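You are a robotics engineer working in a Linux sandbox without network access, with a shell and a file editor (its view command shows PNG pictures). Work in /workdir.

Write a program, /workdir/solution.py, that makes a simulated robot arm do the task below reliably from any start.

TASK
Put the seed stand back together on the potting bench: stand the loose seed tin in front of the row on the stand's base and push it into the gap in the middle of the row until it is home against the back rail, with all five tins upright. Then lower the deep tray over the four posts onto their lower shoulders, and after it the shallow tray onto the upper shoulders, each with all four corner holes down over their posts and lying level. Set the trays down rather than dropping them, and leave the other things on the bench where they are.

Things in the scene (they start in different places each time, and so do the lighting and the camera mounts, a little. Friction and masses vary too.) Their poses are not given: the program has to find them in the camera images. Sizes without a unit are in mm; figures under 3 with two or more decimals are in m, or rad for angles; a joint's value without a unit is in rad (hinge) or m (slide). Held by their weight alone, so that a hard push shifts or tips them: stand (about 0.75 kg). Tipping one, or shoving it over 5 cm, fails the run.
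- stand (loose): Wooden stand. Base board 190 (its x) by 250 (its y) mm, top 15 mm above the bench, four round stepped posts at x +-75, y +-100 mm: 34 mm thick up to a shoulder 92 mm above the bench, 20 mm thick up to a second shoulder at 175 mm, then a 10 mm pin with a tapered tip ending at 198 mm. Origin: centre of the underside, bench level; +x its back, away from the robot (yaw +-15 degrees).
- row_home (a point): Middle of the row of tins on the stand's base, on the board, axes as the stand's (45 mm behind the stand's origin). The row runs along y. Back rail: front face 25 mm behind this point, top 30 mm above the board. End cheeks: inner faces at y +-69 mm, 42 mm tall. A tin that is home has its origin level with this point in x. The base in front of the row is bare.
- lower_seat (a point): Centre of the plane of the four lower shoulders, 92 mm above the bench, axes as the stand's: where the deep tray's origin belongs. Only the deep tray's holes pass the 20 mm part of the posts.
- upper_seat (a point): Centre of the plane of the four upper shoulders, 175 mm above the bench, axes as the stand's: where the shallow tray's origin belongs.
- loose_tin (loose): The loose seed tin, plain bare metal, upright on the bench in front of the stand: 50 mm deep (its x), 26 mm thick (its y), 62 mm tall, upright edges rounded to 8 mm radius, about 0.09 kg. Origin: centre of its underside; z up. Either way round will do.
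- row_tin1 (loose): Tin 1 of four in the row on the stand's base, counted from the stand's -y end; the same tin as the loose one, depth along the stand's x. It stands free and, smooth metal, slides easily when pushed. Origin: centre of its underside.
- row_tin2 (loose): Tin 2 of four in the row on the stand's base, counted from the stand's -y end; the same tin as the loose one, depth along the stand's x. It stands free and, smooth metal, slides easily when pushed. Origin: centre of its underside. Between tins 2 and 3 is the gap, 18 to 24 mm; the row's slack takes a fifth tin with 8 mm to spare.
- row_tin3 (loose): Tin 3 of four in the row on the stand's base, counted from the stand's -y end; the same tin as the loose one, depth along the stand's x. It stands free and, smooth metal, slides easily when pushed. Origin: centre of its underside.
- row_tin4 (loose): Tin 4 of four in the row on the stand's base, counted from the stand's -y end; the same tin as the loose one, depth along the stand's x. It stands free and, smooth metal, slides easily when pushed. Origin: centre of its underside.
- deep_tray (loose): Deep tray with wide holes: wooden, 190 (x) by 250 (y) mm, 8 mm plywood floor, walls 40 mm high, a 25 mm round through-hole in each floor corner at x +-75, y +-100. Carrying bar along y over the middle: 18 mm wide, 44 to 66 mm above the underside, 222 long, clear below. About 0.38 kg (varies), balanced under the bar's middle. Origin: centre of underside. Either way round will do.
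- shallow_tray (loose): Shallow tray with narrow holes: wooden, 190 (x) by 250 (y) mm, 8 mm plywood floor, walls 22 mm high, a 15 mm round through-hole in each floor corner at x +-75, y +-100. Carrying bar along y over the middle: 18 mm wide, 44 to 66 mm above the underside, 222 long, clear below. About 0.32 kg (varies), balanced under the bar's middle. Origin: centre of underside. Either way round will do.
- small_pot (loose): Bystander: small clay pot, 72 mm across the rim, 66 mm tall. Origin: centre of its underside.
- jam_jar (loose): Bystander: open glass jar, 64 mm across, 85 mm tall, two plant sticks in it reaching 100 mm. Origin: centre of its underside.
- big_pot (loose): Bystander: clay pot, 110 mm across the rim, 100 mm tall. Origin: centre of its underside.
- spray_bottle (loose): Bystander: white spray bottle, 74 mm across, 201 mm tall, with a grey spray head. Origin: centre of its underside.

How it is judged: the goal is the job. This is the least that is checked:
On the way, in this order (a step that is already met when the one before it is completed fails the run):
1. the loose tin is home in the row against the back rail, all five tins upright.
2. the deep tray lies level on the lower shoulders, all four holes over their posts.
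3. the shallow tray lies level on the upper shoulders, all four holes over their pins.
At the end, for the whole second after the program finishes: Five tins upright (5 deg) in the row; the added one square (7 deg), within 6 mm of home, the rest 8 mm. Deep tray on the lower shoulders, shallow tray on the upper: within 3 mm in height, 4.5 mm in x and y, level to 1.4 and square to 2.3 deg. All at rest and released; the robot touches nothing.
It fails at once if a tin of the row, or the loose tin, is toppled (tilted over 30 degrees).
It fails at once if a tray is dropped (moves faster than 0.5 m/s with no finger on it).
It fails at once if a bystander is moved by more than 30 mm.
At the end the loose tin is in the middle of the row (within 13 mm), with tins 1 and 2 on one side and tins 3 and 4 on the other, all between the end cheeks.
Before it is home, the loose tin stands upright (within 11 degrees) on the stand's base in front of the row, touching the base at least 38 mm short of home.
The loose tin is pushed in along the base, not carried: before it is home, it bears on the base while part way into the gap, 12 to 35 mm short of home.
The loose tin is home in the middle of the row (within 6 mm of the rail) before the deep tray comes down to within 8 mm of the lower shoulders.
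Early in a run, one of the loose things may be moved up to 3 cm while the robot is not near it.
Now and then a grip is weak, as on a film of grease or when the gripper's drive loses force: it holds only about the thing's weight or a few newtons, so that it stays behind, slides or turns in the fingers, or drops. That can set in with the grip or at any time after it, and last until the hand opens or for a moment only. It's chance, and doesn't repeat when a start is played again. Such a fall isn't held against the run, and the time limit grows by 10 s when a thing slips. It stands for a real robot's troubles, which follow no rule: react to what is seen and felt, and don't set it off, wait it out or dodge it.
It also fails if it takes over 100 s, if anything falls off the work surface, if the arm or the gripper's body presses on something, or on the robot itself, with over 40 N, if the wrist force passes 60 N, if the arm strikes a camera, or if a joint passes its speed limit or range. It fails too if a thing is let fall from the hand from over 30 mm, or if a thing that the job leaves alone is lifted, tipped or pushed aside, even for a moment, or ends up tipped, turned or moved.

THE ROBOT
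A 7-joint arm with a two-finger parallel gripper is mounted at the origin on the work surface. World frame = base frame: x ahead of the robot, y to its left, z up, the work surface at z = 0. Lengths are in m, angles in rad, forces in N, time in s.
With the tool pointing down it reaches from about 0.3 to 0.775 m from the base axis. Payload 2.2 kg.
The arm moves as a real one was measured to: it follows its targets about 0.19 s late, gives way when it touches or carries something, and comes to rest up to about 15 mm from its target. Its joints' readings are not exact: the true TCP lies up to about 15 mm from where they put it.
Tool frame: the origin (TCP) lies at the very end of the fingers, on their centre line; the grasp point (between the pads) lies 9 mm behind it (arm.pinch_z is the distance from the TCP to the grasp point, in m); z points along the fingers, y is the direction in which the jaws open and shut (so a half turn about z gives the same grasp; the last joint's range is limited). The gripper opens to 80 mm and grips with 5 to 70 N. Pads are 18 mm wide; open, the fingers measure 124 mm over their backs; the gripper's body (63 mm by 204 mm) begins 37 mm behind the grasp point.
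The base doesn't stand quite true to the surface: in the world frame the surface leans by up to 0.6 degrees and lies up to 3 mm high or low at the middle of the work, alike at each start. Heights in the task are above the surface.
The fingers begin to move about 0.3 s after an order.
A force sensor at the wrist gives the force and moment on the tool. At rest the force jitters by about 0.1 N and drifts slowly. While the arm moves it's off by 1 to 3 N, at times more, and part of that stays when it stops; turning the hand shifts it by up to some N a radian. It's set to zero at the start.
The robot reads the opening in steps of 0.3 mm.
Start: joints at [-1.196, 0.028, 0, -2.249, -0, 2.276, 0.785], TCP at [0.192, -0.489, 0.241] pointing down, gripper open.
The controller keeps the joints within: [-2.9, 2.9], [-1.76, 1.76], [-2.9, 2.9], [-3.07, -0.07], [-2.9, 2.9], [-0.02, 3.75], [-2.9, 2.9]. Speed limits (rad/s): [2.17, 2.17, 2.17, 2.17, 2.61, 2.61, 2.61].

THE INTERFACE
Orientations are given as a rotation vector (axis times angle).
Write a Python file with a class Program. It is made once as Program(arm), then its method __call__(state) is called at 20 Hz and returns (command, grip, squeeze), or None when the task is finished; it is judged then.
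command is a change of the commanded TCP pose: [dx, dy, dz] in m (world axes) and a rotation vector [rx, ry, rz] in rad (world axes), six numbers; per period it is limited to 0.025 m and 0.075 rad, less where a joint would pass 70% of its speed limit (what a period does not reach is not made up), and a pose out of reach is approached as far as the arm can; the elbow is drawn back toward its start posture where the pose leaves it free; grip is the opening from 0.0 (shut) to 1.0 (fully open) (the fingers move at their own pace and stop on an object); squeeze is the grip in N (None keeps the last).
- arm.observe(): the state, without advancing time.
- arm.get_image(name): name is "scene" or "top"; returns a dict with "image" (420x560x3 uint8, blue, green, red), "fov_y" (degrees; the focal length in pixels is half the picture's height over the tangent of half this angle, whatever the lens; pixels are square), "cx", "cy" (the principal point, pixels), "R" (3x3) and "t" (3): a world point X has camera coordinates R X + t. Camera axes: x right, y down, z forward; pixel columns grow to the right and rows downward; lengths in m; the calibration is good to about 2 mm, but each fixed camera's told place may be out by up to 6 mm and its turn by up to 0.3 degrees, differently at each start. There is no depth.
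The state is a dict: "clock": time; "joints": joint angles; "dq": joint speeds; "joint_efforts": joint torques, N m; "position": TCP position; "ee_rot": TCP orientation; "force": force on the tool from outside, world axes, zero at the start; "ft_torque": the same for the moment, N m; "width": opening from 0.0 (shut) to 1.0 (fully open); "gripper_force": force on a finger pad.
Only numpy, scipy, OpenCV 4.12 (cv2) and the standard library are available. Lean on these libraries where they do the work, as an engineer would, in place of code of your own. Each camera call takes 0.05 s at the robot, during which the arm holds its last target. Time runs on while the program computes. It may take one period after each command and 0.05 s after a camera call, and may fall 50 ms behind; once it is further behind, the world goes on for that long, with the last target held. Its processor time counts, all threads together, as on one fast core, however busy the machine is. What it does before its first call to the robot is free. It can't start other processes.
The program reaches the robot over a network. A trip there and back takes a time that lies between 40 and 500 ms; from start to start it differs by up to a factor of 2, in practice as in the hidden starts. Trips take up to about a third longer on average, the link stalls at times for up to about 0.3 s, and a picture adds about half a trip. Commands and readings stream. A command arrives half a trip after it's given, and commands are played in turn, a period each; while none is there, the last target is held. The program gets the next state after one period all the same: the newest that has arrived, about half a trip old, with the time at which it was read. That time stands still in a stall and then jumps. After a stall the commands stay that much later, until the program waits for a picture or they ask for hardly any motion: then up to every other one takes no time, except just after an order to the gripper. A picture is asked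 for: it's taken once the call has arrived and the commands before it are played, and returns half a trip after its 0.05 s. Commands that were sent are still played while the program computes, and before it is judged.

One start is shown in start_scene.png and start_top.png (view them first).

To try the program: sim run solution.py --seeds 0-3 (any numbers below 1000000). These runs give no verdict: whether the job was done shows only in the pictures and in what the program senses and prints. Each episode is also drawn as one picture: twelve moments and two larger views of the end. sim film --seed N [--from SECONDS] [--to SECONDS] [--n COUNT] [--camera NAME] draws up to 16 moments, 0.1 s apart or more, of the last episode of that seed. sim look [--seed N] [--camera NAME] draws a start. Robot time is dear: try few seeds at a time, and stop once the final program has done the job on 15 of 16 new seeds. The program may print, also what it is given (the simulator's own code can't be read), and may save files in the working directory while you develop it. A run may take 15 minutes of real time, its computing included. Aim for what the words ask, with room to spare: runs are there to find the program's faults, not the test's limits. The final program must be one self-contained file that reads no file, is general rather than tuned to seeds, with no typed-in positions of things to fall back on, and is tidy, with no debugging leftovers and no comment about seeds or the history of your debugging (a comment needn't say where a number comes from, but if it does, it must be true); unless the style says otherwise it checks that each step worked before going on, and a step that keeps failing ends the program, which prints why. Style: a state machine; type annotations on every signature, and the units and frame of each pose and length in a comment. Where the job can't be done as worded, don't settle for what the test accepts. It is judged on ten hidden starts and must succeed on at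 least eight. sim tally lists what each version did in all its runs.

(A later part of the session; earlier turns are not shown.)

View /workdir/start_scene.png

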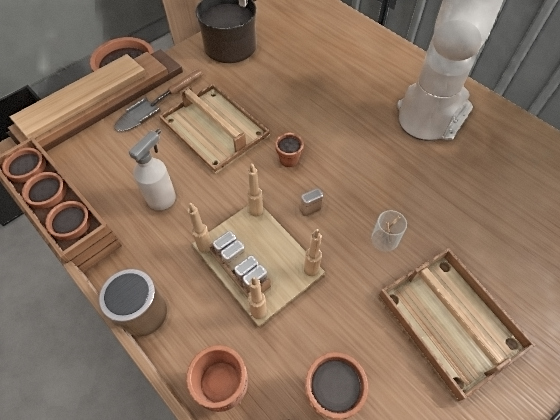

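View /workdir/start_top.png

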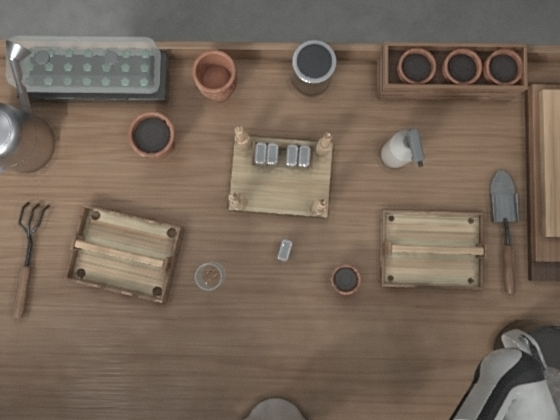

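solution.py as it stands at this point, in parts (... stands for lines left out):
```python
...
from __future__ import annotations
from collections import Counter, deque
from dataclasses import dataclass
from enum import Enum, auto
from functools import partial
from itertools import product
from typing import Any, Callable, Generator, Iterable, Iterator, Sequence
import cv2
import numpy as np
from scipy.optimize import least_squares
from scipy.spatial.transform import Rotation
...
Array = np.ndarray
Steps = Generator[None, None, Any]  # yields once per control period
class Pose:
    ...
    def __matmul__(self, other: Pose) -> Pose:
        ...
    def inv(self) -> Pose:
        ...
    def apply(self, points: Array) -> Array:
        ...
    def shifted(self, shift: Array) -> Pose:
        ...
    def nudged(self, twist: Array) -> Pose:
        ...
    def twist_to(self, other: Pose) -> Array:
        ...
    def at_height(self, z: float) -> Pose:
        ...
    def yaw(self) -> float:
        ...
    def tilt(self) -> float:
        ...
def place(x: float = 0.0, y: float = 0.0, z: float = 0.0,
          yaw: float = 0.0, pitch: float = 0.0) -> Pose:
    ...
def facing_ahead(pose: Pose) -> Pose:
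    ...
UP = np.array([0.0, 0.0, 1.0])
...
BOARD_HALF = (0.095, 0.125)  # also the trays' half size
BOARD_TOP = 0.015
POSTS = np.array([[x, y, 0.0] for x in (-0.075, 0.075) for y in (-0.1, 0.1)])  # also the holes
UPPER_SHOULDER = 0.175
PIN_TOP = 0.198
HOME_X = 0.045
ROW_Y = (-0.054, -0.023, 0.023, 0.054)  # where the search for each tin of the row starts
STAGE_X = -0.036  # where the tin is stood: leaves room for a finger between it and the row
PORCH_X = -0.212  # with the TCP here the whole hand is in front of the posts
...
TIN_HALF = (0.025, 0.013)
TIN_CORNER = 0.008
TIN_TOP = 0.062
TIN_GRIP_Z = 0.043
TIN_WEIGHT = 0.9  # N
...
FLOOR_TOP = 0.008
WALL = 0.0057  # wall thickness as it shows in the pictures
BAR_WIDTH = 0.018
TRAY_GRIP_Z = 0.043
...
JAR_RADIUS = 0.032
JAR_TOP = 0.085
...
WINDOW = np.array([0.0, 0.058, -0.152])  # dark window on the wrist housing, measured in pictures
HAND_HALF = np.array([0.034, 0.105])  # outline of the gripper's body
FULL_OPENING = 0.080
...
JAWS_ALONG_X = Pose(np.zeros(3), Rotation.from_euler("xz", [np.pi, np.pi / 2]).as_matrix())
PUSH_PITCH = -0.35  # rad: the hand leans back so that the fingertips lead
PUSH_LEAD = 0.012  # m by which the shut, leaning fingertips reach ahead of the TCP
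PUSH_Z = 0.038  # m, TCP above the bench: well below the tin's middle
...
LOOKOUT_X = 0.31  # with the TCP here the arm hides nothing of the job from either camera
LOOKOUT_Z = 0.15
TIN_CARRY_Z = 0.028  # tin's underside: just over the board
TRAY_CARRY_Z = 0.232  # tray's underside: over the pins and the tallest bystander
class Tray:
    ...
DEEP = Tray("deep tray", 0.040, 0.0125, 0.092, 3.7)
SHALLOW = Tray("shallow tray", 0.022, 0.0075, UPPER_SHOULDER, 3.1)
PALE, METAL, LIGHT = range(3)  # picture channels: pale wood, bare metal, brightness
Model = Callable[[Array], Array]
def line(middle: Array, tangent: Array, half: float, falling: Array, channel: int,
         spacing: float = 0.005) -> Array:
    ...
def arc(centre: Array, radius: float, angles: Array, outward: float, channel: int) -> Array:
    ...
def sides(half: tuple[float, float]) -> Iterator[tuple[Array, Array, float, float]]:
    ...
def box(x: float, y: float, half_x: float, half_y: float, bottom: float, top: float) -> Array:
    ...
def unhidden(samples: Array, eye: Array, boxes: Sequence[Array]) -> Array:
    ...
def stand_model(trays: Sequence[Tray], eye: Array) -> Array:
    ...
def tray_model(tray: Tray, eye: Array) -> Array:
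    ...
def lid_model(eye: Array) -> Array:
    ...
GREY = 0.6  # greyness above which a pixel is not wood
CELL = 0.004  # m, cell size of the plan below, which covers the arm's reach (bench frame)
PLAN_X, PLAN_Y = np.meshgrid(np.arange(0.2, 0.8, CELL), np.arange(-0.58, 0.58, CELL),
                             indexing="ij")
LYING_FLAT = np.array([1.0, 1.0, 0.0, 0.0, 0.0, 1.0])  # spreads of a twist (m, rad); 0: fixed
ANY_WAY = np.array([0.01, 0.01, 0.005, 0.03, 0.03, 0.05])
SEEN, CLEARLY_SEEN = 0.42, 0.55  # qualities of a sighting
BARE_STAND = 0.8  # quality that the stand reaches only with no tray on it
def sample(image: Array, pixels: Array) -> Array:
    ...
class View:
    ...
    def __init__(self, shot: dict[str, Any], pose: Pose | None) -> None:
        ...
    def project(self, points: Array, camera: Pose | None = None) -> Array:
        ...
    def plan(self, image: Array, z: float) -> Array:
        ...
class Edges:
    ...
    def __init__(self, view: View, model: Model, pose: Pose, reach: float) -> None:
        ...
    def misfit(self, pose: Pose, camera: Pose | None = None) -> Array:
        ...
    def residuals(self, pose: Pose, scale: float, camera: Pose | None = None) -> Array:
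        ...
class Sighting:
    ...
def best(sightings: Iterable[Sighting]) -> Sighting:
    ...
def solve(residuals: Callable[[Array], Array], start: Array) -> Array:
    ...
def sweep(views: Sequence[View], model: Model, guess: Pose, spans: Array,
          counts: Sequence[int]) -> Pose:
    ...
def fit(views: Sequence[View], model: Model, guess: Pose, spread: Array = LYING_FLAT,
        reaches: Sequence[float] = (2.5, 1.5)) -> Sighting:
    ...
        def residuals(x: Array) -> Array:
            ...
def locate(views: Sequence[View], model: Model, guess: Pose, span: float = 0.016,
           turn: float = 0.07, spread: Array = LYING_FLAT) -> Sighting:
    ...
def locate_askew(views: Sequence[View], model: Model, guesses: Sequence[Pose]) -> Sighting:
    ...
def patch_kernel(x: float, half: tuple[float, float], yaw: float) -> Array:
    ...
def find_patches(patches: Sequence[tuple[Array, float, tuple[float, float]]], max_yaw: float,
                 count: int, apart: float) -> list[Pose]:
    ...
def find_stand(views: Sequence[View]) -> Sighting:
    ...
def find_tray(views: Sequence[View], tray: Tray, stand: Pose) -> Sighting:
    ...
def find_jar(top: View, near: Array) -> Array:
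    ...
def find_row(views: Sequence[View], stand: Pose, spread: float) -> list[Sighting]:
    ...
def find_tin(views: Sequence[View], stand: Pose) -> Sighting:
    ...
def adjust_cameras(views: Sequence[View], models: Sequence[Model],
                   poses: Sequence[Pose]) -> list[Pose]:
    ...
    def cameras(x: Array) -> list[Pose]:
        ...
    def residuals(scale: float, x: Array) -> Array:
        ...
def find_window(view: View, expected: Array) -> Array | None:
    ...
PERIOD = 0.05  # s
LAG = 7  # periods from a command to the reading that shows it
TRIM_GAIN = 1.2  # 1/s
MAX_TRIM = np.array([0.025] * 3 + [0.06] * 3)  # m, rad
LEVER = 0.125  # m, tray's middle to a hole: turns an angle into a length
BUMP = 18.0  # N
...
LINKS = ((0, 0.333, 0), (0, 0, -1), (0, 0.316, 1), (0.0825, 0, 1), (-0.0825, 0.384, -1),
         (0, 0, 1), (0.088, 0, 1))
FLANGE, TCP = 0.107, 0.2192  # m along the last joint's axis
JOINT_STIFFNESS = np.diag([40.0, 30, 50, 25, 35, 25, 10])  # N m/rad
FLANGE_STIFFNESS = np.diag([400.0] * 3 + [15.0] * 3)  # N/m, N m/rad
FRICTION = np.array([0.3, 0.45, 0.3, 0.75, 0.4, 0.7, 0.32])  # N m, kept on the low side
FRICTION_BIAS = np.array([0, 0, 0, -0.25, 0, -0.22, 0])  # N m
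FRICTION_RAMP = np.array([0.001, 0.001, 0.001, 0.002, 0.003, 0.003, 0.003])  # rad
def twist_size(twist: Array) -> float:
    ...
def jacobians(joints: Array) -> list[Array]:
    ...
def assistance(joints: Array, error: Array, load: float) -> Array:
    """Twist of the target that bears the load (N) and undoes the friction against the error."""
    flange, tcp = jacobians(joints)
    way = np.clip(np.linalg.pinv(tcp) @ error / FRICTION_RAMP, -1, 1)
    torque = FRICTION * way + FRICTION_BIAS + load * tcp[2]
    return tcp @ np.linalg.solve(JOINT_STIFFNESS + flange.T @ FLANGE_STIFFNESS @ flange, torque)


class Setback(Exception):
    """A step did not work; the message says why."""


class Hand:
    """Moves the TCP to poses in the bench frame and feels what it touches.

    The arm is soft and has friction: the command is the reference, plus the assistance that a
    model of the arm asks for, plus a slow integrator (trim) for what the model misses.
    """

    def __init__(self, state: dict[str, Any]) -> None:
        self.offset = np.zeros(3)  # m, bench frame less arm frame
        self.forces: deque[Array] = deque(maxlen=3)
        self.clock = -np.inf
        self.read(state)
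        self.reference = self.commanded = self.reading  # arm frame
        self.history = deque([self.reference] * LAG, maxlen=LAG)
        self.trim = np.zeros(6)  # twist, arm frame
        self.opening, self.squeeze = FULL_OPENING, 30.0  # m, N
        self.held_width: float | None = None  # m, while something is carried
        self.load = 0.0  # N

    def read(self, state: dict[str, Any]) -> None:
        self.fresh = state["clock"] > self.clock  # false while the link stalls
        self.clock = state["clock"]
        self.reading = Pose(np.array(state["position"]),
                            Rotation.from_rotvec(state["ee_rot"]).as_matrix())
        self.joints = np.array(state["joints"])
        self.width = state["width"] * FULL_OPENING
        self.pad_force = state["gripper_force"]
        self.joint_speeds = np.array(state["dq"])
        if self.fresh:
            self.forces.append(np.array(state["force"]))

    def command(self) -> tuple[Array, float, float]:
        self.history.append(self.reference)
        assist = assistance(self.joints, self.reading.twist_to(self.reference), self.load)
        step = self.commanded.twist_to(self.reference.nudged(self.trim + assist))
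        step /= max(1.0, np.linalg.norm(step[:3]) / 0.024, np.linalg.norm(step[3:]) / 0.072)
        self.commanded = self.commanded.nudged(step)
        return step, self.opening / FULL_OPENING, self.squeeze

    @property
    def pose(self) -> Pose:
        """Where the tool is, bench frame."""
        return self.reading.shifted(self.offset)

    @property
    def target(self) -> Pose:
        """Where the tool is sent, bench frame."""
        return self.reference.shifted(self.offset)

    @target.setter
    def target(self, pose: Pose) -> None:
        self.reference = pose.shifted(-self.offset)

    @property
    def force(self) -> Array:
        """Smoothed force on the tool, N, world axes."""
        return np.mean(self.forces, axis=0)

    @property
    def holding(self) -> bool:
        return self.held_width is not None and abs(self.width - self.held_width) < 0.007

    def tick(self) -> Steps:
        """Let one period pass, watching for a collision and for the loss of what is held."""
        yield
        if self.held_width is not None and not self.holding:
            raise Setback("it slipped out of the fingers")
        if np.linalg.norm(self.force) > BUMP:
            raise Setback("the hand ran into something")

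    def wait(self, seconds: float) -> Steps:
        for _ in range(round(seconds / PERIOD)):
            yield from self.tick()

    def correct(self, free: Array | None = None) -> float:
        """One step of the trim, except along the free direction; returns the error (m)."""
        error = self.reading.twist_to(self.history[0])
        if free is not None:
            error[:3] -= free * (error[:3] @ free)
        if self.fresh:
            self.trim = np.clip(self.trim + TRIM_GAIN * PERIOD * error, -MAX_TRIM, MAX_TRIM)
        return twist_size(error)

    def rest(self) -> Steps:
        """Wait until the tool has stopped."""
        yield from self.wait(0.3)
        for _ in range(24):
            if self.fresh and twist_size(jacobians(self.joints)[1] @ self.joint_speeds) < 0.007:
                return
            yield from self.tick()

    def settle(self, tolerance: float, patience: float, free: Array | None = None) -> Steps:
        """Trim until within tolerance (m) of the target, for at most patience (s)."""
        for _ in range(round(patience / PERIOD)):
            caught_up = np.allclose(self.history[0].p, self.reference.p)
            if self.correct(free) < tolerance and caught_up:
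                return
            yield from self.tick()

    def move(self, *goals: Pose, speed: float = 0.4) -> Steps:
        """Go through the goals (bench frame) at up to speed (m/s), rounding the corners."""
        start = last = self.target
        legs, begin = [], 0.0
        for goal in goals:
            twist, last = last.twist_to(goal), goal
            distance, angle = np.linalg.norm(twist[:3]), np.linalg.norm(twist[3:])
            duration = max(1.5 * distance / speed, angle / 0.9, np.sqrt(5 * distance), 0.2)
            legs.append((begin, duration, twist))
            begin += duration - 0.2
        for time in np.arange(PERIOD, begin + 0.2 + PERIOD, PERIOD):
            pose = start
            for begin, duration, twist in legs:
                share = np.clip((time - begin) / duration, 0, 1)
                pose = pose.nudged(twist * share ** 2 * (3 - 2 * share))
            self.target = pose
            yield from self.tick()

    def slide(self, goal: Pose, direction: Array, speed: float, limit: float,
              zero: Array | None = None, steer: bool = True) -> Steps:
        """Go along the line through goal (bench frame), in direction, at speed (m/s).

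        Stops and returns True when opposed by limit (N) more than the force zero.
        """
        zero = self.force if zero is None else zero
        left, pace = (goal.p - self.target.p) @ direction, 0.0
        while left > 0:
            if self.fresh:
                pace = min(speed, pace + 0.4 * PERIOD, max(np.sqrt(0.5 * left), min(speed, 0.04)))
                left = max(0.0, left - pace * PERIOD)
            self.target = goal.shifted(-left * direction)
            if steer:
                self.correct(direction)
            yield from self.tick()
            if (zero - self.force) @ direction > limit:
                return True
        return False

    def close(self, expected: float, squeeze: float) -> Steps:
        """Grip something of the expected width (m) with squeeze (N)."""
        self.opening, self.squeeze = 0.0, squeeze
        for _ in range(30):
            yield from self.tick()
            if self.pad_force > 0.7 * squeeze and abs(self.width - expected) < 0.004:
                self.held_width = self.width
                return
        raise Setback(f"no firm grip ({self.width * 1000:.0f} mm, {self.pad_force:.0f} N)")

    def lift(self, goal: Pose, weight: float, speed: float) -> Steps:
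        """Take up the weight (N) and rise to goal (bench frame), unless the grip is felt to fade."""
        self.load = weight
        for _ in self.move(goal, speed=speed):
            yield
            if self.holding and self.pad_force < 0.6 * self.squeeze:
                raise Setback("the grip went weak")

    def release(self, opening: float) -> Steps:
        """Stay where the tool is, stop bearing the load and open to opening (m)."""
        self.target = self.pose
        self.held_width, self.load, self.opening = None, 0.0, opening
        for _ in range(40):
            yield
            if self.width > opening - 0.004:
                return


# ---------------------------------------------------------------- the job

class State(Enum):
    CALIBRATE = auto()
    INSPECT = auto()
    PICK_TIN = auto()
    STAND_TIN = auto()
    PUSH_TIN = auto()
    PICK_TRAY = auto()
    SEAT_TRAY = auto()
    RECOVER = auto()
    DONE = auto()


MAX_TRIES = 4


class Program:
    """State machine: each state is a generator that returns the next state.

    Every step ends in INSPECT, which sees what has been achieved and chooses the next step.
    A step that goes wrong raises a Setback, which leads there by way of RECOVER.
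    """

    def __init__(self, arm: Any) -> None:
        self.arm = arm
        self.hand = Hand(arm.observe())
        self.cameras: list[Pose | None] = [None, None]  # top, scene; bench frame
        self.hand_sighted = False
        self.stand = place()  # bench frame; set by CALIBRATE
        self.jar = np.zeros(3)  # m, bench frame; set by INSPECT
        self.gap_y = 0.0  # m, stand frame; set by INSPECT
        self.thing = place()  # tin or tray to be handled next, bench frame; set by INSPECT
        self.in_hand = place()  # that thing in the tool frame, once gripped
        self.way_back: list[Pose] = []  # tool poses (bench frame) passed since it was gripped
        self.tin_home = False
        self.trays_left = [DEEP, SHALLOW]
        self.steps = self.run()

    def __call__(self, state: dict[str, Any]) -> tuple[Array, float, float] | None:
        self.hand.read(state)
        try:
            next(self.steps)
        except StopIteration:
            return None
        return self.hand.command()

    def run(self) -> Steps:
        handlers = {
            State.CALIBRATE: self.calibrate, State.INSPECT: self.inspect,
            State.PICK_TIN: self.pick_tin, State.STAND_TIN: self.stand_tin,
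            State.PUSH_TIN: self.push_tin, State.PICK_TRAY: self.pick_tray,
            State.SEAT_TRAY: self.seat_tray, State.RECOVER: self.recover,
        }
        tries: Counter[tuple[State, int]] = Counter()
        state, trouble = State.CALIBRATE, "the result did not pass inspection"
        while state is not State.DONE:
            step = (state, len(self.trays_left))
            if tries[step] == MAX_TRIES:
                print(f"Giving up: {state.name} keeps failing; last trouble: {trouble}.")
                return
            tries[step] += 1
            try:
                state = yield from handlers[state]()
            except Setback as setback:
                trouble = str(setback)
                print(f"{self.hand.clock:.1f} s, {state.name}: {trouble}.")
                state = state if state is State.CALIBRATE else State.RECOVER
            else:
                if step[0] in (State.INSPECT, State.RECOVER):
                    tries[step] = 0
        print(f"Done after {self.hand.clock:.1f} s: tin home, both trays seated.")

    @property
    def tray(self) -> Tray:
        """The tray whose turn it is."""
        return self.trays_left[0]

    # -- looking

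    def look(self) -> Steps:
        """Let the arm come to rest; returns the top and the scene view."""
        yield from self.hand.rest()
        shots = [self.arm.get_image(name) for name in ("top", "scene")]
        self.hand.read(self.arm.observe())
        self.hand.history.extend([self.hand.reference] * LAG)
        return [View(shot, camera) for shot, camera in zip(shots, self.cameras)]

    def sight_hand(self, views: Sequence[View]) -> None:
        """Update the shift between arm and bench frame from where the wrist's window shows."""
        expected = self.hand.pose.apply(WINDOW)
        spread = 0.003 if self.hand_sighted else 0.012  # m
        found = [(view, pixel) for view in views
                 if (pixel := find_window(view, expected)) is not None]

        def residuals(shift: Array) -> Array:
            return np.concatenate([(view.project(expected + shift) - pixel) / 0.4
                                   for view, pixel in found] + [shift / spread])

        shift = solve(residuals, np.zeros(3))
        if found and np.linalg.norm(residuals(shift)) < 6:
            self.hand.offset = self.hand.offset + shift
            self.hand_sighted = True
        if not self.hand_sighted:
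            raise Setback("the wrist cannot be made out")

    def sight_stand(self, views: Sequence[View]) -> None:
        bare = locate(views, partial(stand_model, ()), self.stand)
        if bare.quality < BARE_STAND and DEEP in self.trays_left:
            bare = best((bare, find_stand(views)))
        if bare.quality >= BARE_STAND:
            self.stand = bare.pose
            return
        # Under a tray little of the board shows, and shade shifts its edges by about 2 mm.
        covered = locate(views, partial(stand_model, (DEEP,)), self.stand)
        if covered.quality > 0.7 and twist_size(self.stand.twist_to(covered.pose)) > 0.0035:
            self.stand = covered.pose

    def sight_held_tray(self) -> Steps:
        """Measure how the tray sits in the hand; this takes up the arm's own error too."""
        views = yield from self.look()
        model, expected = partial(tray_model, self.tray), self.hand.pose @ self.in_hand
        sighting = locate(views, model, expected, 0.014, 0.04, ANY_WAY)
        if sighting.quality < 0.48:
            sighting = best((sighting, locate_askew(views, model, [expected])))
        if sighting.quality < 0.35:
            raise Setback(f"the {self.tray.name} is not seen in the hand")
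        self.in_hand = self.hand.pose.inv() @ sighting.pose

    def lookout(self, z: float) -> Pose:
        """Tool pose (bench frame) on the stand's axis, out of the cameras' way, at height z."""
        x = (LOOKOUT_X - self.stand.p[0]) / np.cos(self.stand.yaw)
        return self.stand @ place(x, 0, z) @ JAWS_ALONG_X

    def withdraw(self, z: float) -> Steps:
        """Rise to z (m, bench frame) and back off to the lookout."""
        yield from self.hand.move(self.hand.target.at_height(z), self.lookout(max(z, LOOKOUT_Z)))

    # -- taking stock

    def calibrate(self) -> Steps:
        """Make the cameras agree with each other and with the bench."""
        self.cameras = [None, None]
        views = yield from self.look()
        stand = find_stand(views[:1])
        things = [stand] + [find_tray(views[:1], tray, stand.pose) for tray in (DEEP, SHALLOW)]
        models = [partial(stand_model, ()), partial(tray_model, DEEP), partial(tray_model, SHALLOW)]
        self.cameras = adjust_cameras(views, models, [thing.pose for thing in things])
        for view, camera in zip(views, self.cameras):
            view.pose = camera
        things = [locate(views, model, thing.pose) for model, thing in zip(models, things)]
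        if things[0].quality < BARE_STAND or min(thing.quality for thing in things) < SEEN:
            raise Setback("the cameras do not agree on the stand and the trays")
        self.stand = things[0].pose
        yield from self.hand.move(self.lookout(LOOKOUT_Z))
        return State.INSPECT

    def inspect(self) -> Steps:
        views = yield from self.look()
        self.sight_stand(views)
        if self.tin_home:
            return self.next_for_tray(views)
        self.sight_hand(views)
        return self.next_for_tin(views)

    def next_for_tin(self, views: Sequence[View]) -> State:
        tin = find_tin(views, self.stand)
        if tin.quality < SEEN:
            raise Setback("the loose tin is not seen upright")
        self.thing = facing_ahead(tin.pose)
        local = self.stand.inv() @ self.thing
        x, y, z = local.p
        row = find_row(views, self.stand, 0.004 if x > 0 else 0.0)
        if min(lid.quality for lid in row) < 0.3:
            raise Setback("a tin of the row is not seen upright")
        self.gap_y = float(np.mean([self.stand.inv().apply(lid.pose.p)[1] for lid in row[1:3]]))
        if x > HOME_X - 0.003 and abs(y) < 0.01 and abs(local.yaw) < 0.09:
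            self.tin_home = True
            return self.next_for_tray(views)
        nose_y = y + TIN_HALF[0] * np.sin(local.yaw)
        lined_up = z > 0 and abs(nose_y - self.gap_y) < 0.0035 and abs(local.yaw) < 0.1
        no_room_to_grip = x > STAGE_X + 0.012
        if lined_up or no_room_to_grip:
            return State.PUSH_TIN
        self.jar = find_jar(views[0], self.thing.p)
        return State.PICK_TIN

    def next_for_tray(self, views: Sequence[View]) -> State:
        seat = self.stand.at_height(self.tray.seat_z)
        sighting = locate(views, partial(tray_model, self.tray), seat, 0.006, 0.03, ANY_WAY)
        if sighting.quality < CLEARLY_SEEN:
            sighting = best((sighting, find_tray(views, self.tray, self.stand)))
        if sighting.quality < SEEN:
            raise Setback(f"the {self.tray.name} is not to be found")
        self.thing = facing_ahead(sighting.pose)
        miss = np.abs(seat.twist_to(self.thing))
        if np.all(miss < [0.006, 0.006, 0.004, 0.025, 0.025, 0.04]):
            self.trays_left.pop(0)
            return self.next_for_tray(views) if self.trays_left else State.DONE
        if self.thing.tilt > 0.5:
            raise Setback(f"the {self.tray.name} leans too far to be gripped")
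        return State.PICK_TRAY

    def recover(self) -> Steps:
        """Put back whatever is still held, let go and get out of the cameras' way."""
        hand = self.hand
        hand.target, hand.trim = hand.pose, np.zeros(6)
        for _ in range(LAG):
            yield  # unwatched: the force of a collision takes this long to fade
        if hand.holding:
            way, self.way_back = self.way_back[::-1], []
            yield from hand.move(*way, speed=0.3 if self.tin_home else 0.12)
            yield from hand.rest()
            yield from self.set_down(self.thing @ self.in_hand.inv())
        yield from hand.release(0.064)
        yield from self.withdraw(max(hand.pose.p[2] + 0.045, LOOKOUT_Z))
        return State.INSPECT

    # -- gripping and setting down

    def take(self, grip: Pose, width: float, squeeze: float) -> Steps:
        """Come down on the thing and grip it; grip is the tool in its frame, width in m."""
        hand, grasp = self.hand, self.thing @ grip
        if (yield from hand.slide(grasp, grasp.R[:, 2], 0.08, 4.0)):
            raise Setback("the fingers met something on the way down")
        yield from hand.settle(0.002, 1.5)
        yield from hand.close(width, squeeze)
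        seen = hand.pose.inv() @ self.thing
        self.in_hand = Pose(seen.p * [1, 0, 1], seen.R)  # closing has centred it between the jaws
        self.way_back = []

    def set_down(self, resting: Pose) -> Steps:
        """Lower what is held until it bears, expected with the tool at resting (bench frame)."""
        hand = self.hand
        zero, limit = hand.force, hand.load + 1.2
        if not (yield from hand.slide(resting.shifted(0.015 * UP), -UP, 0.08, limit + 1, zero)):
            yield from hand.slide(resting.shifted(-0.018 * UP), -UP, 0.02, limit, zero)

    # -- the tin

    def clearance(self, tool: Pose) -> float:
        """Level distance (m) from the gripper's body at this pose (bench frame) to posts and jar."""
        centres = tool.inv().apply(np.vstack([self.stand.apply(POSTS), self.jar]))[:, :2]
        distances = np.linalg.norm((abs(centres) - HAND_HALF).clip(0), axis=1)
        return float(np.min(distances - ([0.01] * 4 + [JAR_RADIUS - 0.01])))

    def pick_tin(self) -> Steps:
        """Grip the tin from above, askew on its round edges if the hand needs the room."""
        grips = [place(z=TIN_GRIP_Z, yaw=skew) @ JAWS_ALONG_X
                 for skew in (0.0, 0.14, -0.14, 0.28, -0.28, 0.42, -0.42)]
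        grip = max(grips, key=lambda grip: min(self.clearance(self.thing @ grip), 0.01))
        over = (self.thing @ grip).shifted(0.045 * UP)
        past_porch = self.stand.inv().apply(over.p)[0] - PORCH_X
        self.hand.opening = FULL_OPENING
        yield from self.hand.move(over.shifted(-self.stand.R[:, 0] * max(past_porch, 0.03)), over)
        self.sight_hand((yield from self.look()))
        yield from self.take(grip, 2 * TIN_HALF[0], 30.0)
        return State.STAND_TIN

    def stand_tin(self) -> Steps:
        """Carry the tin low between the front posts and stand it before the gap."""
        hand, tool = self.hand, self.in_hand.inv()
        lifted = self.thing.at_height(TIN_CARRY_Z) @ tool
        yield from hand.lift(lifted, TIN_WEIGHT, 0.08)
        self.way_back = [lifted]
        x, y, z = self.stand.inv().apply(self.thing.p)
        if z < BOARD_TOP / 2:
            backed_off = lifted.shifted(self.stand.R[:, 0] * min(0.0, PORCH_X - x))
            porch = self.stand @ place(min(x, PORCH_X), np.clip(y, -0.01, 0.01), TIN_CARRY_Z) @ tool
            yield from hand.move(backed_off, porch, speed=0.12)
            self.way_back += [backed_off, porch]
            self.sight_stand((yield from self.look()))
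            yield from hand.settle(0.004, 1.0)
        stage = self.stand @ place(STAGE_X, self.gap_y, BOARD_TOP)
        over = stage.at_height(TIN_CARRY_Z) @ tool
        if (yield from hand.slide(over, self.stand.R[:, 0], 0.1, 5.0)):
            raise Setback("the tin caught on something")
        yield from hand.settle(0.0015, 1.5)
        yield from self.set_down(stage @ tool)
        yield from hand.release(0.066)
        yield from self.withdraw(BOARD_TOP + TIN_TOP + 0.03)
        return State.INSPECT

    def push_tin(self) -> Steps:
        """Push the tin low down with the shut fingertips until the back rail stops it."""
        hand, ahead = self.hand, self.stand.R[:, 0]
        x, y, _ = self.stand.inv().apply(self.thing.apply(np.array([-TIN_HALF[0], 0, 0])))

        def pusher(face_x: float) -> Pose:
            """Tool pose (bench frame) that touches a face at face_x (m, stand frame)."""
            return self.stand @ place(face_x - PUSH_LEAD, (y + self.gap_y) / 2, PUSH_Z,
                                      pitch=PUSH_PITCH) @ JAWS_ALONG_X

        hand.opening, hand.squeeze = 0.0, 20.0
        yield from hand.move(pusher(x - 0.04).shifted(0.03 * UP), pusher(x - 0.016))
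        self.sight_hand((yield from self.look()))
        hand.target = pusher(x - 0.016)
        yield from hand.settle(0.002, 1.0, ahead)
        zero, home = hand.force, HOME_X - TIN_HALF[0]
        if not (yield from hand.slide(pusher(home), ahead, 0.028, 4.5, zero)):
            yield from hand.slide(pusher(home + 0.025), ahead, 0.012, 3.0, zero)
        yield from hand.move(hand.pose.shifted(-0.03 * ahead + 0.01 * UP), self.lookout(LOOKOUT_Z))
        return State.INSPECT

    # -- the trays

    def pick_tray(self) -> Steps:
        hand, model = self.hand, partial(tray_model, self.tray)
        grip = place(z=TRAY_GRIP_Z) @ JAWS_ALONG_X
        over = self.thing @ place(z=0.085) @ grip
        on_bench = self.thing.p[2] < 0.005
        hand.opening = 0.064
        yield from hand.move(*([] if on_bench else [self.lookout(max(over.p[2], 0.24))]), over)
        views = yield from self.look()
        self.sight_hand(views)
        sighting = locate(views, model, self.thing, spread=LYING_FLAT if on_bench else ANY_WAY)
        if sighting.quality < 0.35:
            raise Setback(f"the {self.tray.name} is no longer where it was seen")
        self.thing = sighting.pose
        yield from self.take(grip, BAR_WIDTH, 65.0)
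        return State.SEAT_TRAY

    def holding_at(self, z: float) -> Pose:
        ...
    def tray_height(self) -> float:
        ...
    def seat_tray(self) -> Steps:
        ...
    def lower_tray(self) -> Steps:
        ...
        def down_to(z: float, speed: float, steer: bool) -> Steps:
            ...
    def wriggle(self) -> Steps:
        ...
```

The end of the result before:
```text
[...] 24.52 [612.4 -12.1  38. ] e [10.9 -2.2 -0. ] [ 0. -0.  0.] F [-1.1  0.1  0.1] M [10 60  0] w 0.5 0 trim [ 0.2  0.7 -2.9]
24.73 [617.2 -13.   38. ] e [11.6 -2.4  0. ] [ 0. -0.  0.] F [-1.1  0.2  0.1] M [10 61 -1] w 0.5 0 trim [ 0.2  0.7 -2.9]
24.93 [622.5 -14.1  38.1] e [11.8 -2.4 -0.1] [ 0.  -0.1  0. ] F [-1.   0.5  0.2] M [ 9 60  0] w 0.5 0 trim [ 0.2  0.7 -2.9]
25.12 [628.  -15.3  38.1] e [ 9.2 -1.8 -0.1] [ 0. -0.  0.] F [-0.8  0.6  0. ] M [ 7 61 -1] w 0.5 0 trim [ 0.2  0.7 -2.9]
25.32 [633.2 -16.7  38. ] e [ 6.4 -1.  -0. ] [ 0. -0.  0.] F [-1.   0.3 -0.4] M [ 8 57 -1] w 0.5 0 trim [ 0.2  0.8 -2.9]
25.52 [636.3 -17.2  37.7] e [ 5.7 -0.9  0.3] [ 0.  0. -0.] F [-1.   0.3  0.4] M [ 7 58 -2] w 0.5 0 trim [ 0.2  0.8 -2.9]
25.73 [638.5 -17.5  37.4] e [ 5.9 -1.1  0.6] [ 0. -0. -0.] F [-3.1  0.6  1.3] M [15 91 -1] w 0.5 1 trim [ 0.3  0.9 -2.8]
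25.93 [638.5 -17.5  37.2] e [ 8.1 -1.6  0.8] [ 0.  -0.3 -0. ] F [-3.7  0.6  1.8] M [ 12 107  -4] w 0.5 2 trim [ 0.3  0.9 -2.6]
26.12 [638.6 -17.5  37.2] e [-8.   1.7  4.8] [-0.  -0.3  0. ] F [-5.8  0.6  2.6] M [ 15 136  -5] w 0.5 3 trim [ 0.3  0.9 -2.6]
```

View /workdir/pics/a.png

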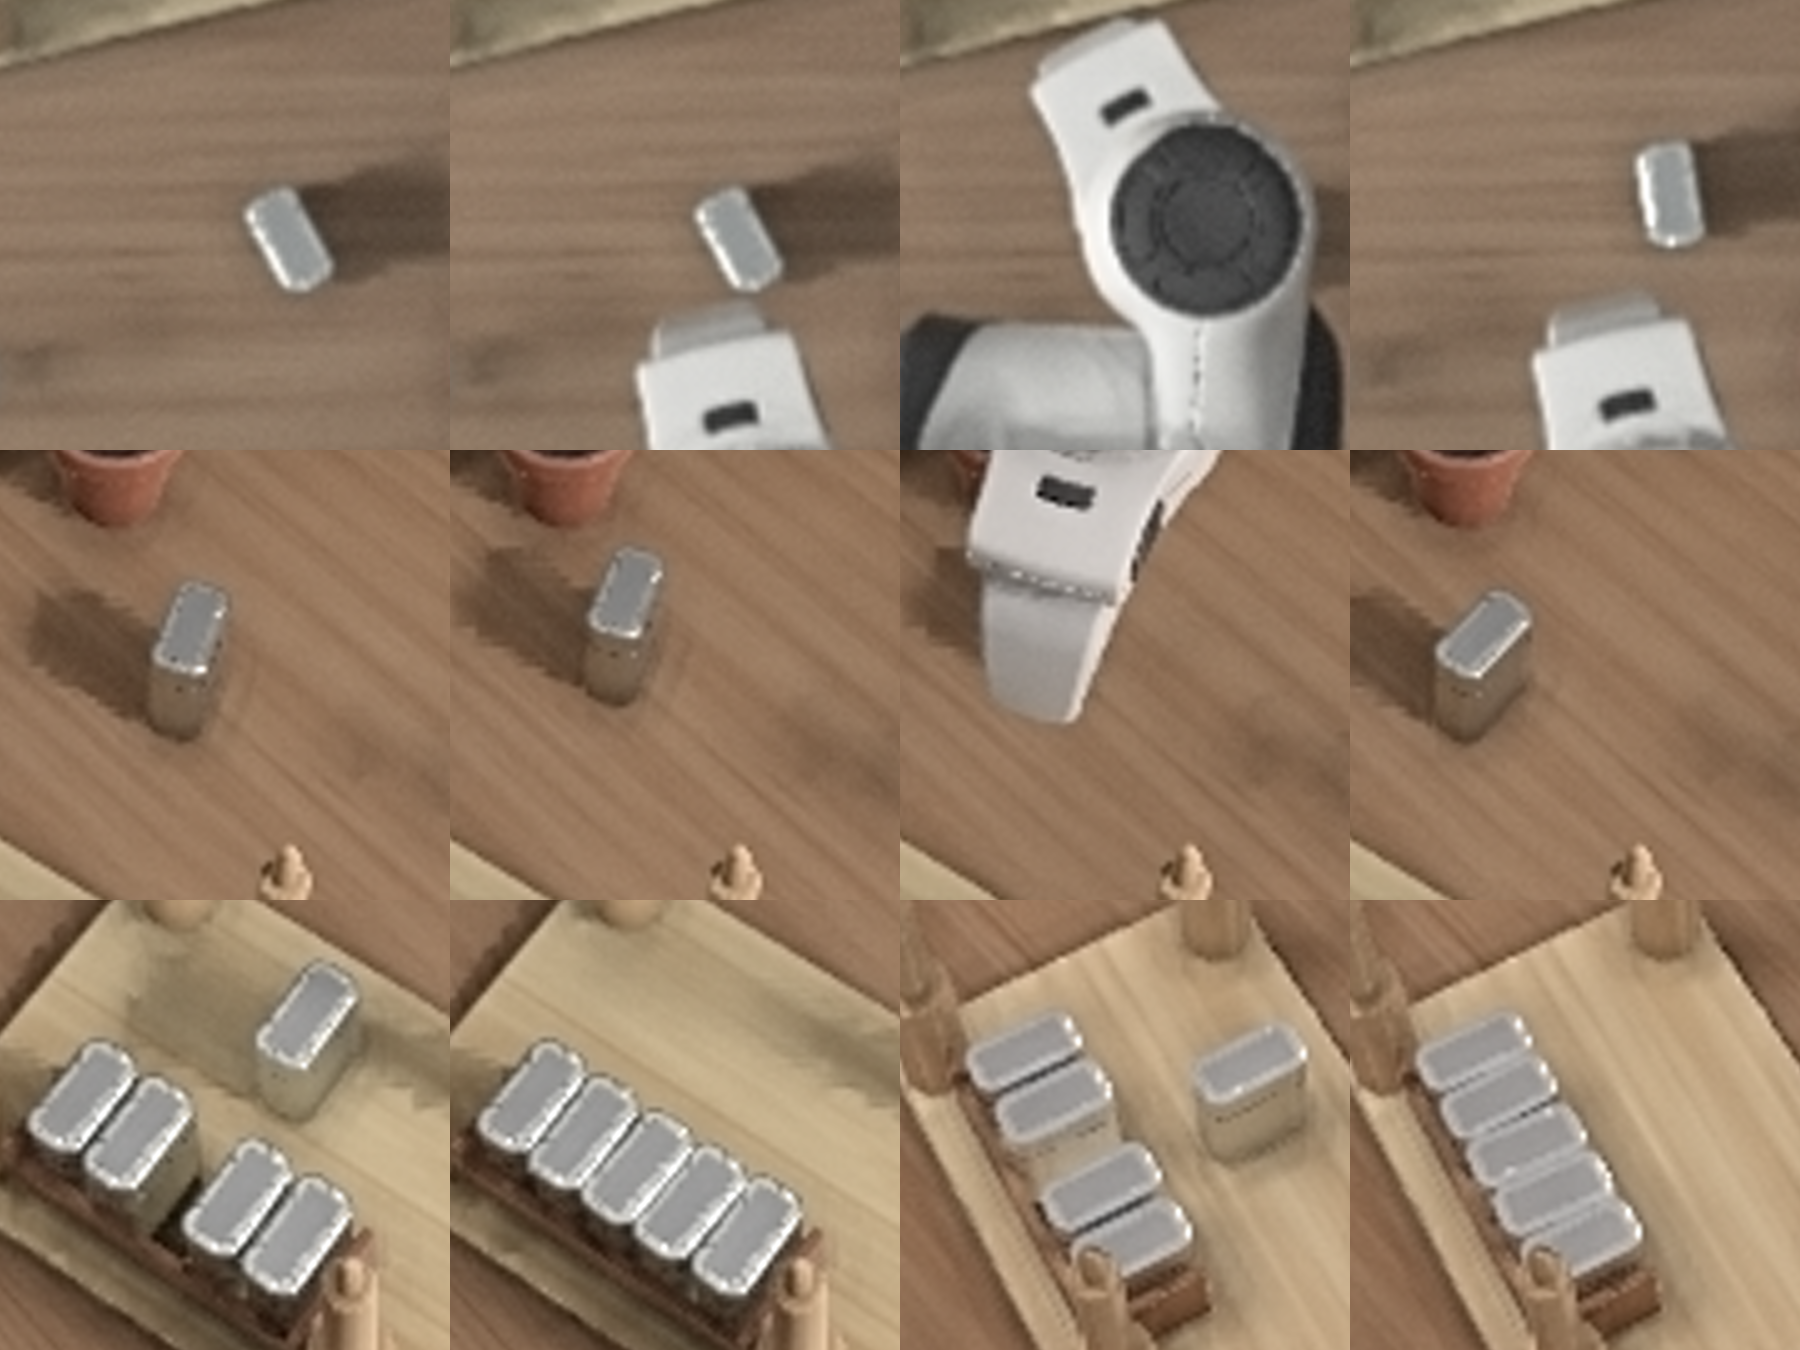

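```bash
cd /workdir; python3 - <<'E'
s=open('solution.py').read()
def rep(a,b):
    global s
    assert s.count(a)==1,a
    s=s.replace(a,b)
def between(a,b,new):
    global s
    i=s.index(a); j=s.index(b,i) if b else len(s); s=s[:i]+new+s[j:]
between('    def pick_tin(','    def stand_tin(','''    def tin_grip(self) -> Pose:
        """Tool pose in the tin's frame: askew on its round edges if the hand needs the room."""
        grips = [place(z=TIN_GRIP_Z, yaw=skew) @ JAWS_ALONG_X
                 for skew in (0.0, 0.14, -0.14, 0.28, -0.28, 0.42, -0.42)]
        return max(grips, key=lambda grip: min(self.clearance(self.thing @ grip), 0.01))

    def pick_tin(self) -> Steps:
        """Check from close by that the tin has not moved, then grip it from above."""
        hand = self.hand
        over = (self.thing @ self.tin_grip()).shifted(0.045 * UP)
        past_porch = self.stand.inv().apply(over.p)[0] - PORCH_X
        aside = over.shifted(-self.stand.R[:, 0] * max(past_porch + 0.02, 0.04) - [0, 0.04, 0])
        hand.opening = FULL_OPENING
        yield from hand.move(aside)
        views = yield from self.look()
        self.sight_hand(views)
        sighting = locate(views[1:], lid_model, self.thing, 0.03, 0.2)
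        if sighting.quality < 0.7:
            raise Setback("the tin is no longer where it was seen")
        if twist_size(self.thing.twist_to(sighting.pose)) > 0.005:
            self.thing = sighting.pose
        grip = self.tin_grip()
        over = (self.thing @ grip).shifted(0.04 * UP)
        yield from hand.move(over.shifted(-self.stand.R[:, 0] * max(past_porch, 0.0)), over)
        yield from self.take(grip, 2 * TIN_HALF[0], 30.0)
        return State.STAND_TIN

''')
rep('''            yield from hand.settle(0.004, 1.0)
''','')
rep("hand.settle(0.0015, 1.5)\n","hand.settle(0.0015, 1.5, UP)\n")
between('    def push_tin(','    # -- the trays','''    def push_tin(self) -> Steps:
        """Push the tin low down with the shut fingertips until the back rail stops it.

        The gap guides the tin's nose, while its tail clings to the fingertips: they square the
        tin by drawing the tail in behind the nose.
        """
        hand, ahead = self.hand, self.stand.R[:, 0]
        tail, nose = (self.stand.inv() @ self.thing).apply(np.outer([-1, 1], [TIN_HALF[0], 0, 0]))
        home = HOME_X - TIN_HALF[0]  # of the tail; also where the row begins
        in_gap = nose[0] > home + 0.012

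        def pusher(x: float, y: float) -> Pose:
            """Tool pose (bench frame) with the fingertips at x, y (m, stand frame)."""
            return self.stand @ place(x - PUSH_LEAD, y, PUSH_Z, pitch=PUSH_PITCH) @ JAWS_ALONG_X

        hand.opening, hand.squeeze = 0.0, 20.0
        start = pusher(tail[0] - 0.016, tail[1])
        yield from hand.move(start.shifted(0.03 * UP - 0.024 * ahead), start)
        self.sight_hand((yield from self.look()))
        hand.target = start
        yield from hand.settle(0.002, 1.0, ahead)
        zero, end_y = hand.force, tail[1] if in_gap else self.gap_y
        legs = ((home - 0.042, tail[1], 0.03, 4.5), (home - 0.002, end_y, 0.028, 4.5),
                (home + 0.025, end_y, 0.012, 2.5))  # x, y, speed, force limit
        for x, y, speed, limit in legs:
            if (yield from hand.slide(pusher(x, y), ahead, speed, limit, zero)):
                break
        if in_gap:
            hand.target = hand.target.shifted((nose[1] - tail[1]) * self.stand.R[:, 1])
            yield from hand.settle(0.001, 1.2, ahead)
        self.pushes += 1
        yield from hand.move(hand.pose.shifted(-0.03 * ahead + 0.01 * UP), self.lookout(LOOKOUT_Z))
        return State.INSPECT

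''')
rep('''        self.tin_home = False
''','''        self.pushes = 0
        self.tin_home = False
''')
rep('''        if x > HOME_X - 0.003 and abs(y) < 0.01 and abs(local.yaw) < 0.09:
''','''        square = abs(local.yaw) < (0.06 if self.pushes < 3 else 0.1)
        if x > HOME_X - 0.003 and abs(y) < 0.01 and square:
''')
open('solution.py','w').write(s)
E
cat > dev/probe.py <<'E'

_P=Program
class Program(_P):
    def lower_tray(s):
        r=yield from super().lower_tray()
        if r:
            h=s.hand; z=s.tray.seat_z+(.06 if s.tray is DEEP else .004); c=s.holding_at(z)
            yield from h.move(c,speed=.1); yield from h.rest(); yield from h.settle(.001,1); out=[]
            for ax in (0,1):
                for sg in(1,-1):
                    d=s.stand.R[:,ax]*sg; zero=h.force; h.target=c
                    yield from h.slide(c.shifted(d*.012),d,.008,1.5,zero); out.append((s.stand.inv()@h.pose@s.in_hand).p[ax]*1e3)
                    yield from h.move(c); yield from h.wait(.3)
            o=np.array(out); _say('PROBE',o,'centre',o.reshape(2,2).mean(1))
            yield from h.slide(s.holding_at(s.tray.seat_z+.005),-UP,.06,s.tray.weight+1.5,steer=False)
            yield from h.slide(s.holding_at(s.tray.seat_z-.03),-UP,.02,s.tray.weight+1.5,steer=False)
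        return r
E
rm dev/verbose; cat solution.py dev/wrap.py dev/probe.py > dev/logged.py; sim run dev/logged.py --seeds 3-5 | grep -v "contact v 0.008"
```

```text
seed 3: stopped at 100.01 s: out of time (100.01 s, 2.17 s of it while the program computed)
  peaks (forces smoothed over 0.04 s; joint_speed as a share of its limit): {'wrist_N': 6.15, 'joint_speed': 0.62}
  printed:
      5.0 inspect stand [622.4 -25.2   2.4] thing [-195.1   97.1    0.     0.     0.    -8.1] gap -0.4 -> PICK_TIN
      9.3   tin in hand [ 0.2 -0.1 40.1 -0.2  0.2  0.3] clear 22 jar [ 380. -156.]
     15.1    contact v 0.02 short 20.0 dF [-0.3 -0.3  2.3] at(stand) [-35.2  -0.4  57. ]
     18.1 inspect stand [622.4 -25.2   2.4] thing [-36.1   5.9  15.    0.    0.   -1.1] gap -0.5 -> PICK_TIN
     24.1   tin in hand [-0.1  0.1 41.9  0.  -0.1 -0.1] clear 49 jar [ 380. -156.]
     26.6    contact v 0.02 short 17.9 dF [-1.  -0.3  2.8] at(stand) [-37.9  -0.6  56.8]
     29.5 inspect stand [622.4 -25.2   2.4] thing [-39.   -1.1  15.    0.    0.    0.1] gap -0.4 -> PUSH_TIN
     37.8    contact v 0.012 short 23.6 dF [-3.1  0.2  1.4] at(stand) [ 9.4 -0.5 37.4]
     40.2 inspect stand [622.8 -25.1   2.4] thing [44.8  1.5 15.   0.   0.  -5.3] gap 1.0 -> PUSH_TIN
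     45.5    contact v 0.012 short 23.2 dF [-2.5 -0.2  1.3] at(stand) [ 9.8  3.7 38.9]
     49.0    tin home [44.5 -1.   2.1] 0.66 [ 43.7 -54.   -1.8] [ 44.6 -26.    1.5] [44.8 27.5 -3.9] [43.6 54.2  0.8]
     49.0 inspect stand [623.9 -25.2   2.4] thing [-117.7  393.4    0.     0.     0.     8.6] gap 0.8 -> PICK_TRAY
     58.7    held change [ 3.2  7.8  0.6  0.7 -0.7  0.8]
     63.2    contact v 0.022 short 35.7 dF [-1.7  1.   6.3] at(stand) [ -1.6  -5.1 132.9]
     71.7 PROBE [ 3.4 -1.1  3.7 -1. ] centre [1.1 1.3]
     73.6    contact v 0.02 short 30.6 dF [-3.3  0.1  5.7] at(stand) [ -1.7  -5.7 132.8]
     76.8    on seat? deep tray [-0.5 -2.5 -0.2 -0.5  0.  -0.4] 0.64
     76.8 inspect stand [623.9 -25.2   2.4] thing [-215.5 -317.6    0.     0.     0.   -18.7] gap 0.8 -> PICK_TRAY
     86.4    held change [-3.7  5.1 -0.8  0.4  0.2  0.4]
     89.6    contact v 0.022 short 36.2 dF [-1.1  0.1  4.7] at(stand) [  4.2  -5.6 220.3]
    saved 3
     98.1 PROBE [ 2.8 -2.5  4.  -1.5] centre [0.1 1.3]
     98.9    contact v 0.02 short 31.3 dF [-1.4 -0.2  5. ] at(stand) [  4.3  -5.4 220.4]
seed 4: ran (96.46 s, 2.36 s of it while the program computed)
  peaks (forces smoothed over 0.04 s; joint_speed as a share of its limit): {'wrist_N': 5.99, 'joint_speed': 0.6}
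  printed:
      4.9 inspect stand [655.6   1.6 -12. ] thing [-230.    13.5    0.     0.     0.    -9.3] gap -0.0 -> PICK_TIN
      9.0   tin in hand [ 0.4 -0.6 42.1 -0.2  0.2 24.3] clear 13 jar [372. 144.]
     14.2    contact v 0.02 short 20.1 dF [-1.   0.1  3. ] at(stand) [-35.8  -0.9  59.2]
     17.2 inspect stand [655.6   1.7 -12. ] thing [-38.6   4.2  15.    0.    0.   -0.7] gap -0.0 -> PICK_TIN
     23.2   tin in hand [-0.1  0.4 42.2  0.1 -0.1  0.1] clear 51 jar [372. 144.]
     26.2    contact v 0.02 short 17.9 dF [-1.7  0.2  4.3] at(stand) [-37.5  -0.1  57.1]
     29.3 inspect stand [655.6   1.7 -12. ] thing [-40.   -0.1  15.    0.    0.   -0.6] gap -0.0 -> PUSH_TIN
     37.0    contact v 0.012 short 23.4 dF [-2.9  0.2  1.5] at(stand) [ 9.6 -0.1 37.2]
     39.8    tin home [44.4  0.8 -3.2] 0.59 [ 44.  -54.1  -1.9] [ 44.1 -26.9   5.4] [44.3 25.7 -0.9] [44.3 53.8  1. ]
     39.8 inspect stand [655.6   1.7 -12. ] thing [-127.7 -409.1    0.     0.     0.    30.4] gap -0.6 -> PICK_TRAY
     50.0    held change [-4.4 -0.5 -4.2  0.1  1.4  0.3]
     55.5    contact v 0.022 short 32.6 dF [-2.6  0.6  5.8] at(stand) [  4.1  -0.6 133.6]
     64.4 PROBE [ 3.3 -1.8  2.3 -3.2] centre [ 0.7 -0.4]
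     66.5    contact v 0.02 short 27.7 dF [-1.6 -0.3  5.5] at(stand) [  3.9  -1.  133.6]
     70.0    on seat? deep tray [-0.9 -2.2 -2.  -0.3 -0.2 -0.1] 0.64
     70.0 inspect stand [655.6   1.7 -12. ] thing [-268.1  309.5    0.     0.     0.    17.7] gap -0.6 -> PICK_TRAY
     79.9    held change [-1.7  8.5 -1.1  0.9 -0.   0.6]
     82.8    contact v 0.022 short 34.8 dF [-1.5  0.7  5.5] at(stand) [  1.7  -7.5 219.9]
     90.9 PROBE [ 2.8 -2.3  3.2 -2.2] centre [0.2 0.5]
     91.7    contact v 0.02 short 29.6 dF [-1.7 -0.   5.2] at(stand) [  1.4  -9.2 219.7]
     95.0    on seat? shallow tray [-0.4 -2.7 -0.5 -0.2  0.1 -0.2] 0.85
     95.0 inspect stand [655.6   1.7 -12. ] thing [ -0.4  -2.7 174.5  -0.2   0.1  -0.2] gap -0.6 -> DONE
    Done after 95.0 s: tin home, both trays seated.
    saved 5
seed 5: stopped at 100.01 s: out of time (100.01 s, 2.96 s of it while the program computed)
  peaks (forces smoothed over 0.04 s; joint_speed as a share of its limit): {'wrist_N': 7.67, 'joint_speed': 0.6}
  printed:
      5.1 inspect stand [652.9  25.9  -6.1] thing [-211.1  -82.8    0.     0.     0.   -19.1] gap 1.0 -> PICK_TIN
      9.5   tin in hand [ 0.1  0.1 41.8 -0.1  0.2  0. ] clear 19 jar [ 372. -156.]
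     14.9    contact v 0.02 short 20.3 dF [-1.5 -0.2  2.9] at(stand) [-35.7   1.7  59.1]
     18.1 inspect stand [652.9  25.9  -6.1] thing [-39.    6.3  15.    0.    0.   -1.2] gap 1.0 -> PICK_TIN
     24.1   tin in hand [-0.1  0.5 42.4  0.1 -0.2  0.1] clear 48 jar [704. 268.]
     27.3    contact v 0.02 short 18.0 dF [-1.   0.1  2.7] at(stand) [-37.    1.3  57.3]
     30.4 inspect stand [652.9  25.9  -6.1] thing [-39.8   1.1  15.    0.    0.    0.4] gap 0.9 -> PUSH_TIN
     38.9    contact v 0.012 short 22.4 dF [-2.7 -0.2  0.8] at(stand) [10.6  0.6 37.6]
     41.8 inspect stand [653.7  25.9  -6.1] thing [44.4  0.6 15.   0.   0.  -3.8] gap -0.6 -> PUSH_TIN
     46.9    contact v 0.012 short 23.1 dF [-2.5  0.3  1.5] at(stand) [ 9.9  2.4 39. ]
     50.6    tin home [44.7 -0.8 -1.7] 0.68 [ 43.4 -54.   -2. ] [ 44.6 -26.3   1. ] [44.7 26.5 -4.9] [43.8 53.  -0.1]
     50.6 inspect stand [654.5  25.7  -6.1] thing [-195.4  317.3    0.     0.     0.    22. ] gap 0.1 -> PICK_TRAY
     61.6    held change [-1.1  7.4 -0.6  0.4 -0.3  0.7]
     66.7    contact v 0.022 short 34.6 dF [-1.8  0.   5.7] at(stand) [  2.1  -6.9 132.9]
     74.6 PROBE [ 2.9 -1.4  3.3 -1.5] centre [0.7 0.9]
     76.6    contact v 0.02 short 29.5 dF [-2.6  0.1  5.8] at(stand) [  1.7  -7.3 132.8]
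     80.0    on seat? deep tray [-0.2 -2.4  0.6  0.3 -0.6 -0.4] 0.52
     80.0 inspect stand [654.5  25.7  -6.1] thing [-118.6 -426.6    0.     0.     0.   -13.9] gap 0.1 -> PICK_TRAY
     91.5    held change [-6.3  1.4 -2.   0.1  0.3  0.8]
     94.6    contact v 0.022 short 34.7 dF [-1.6 -0.5  4.8] at(stand) [  7.   -2.1 218. ]
    saved 4
seed 3 drawn, picture: /workdir/pics/film_22_3.png
seed 4 drawn, picture: /workdir/pics/film_22_4.png
seed 5 drawn, picture: /workdir/pics/film_22_5.png
3 run
```

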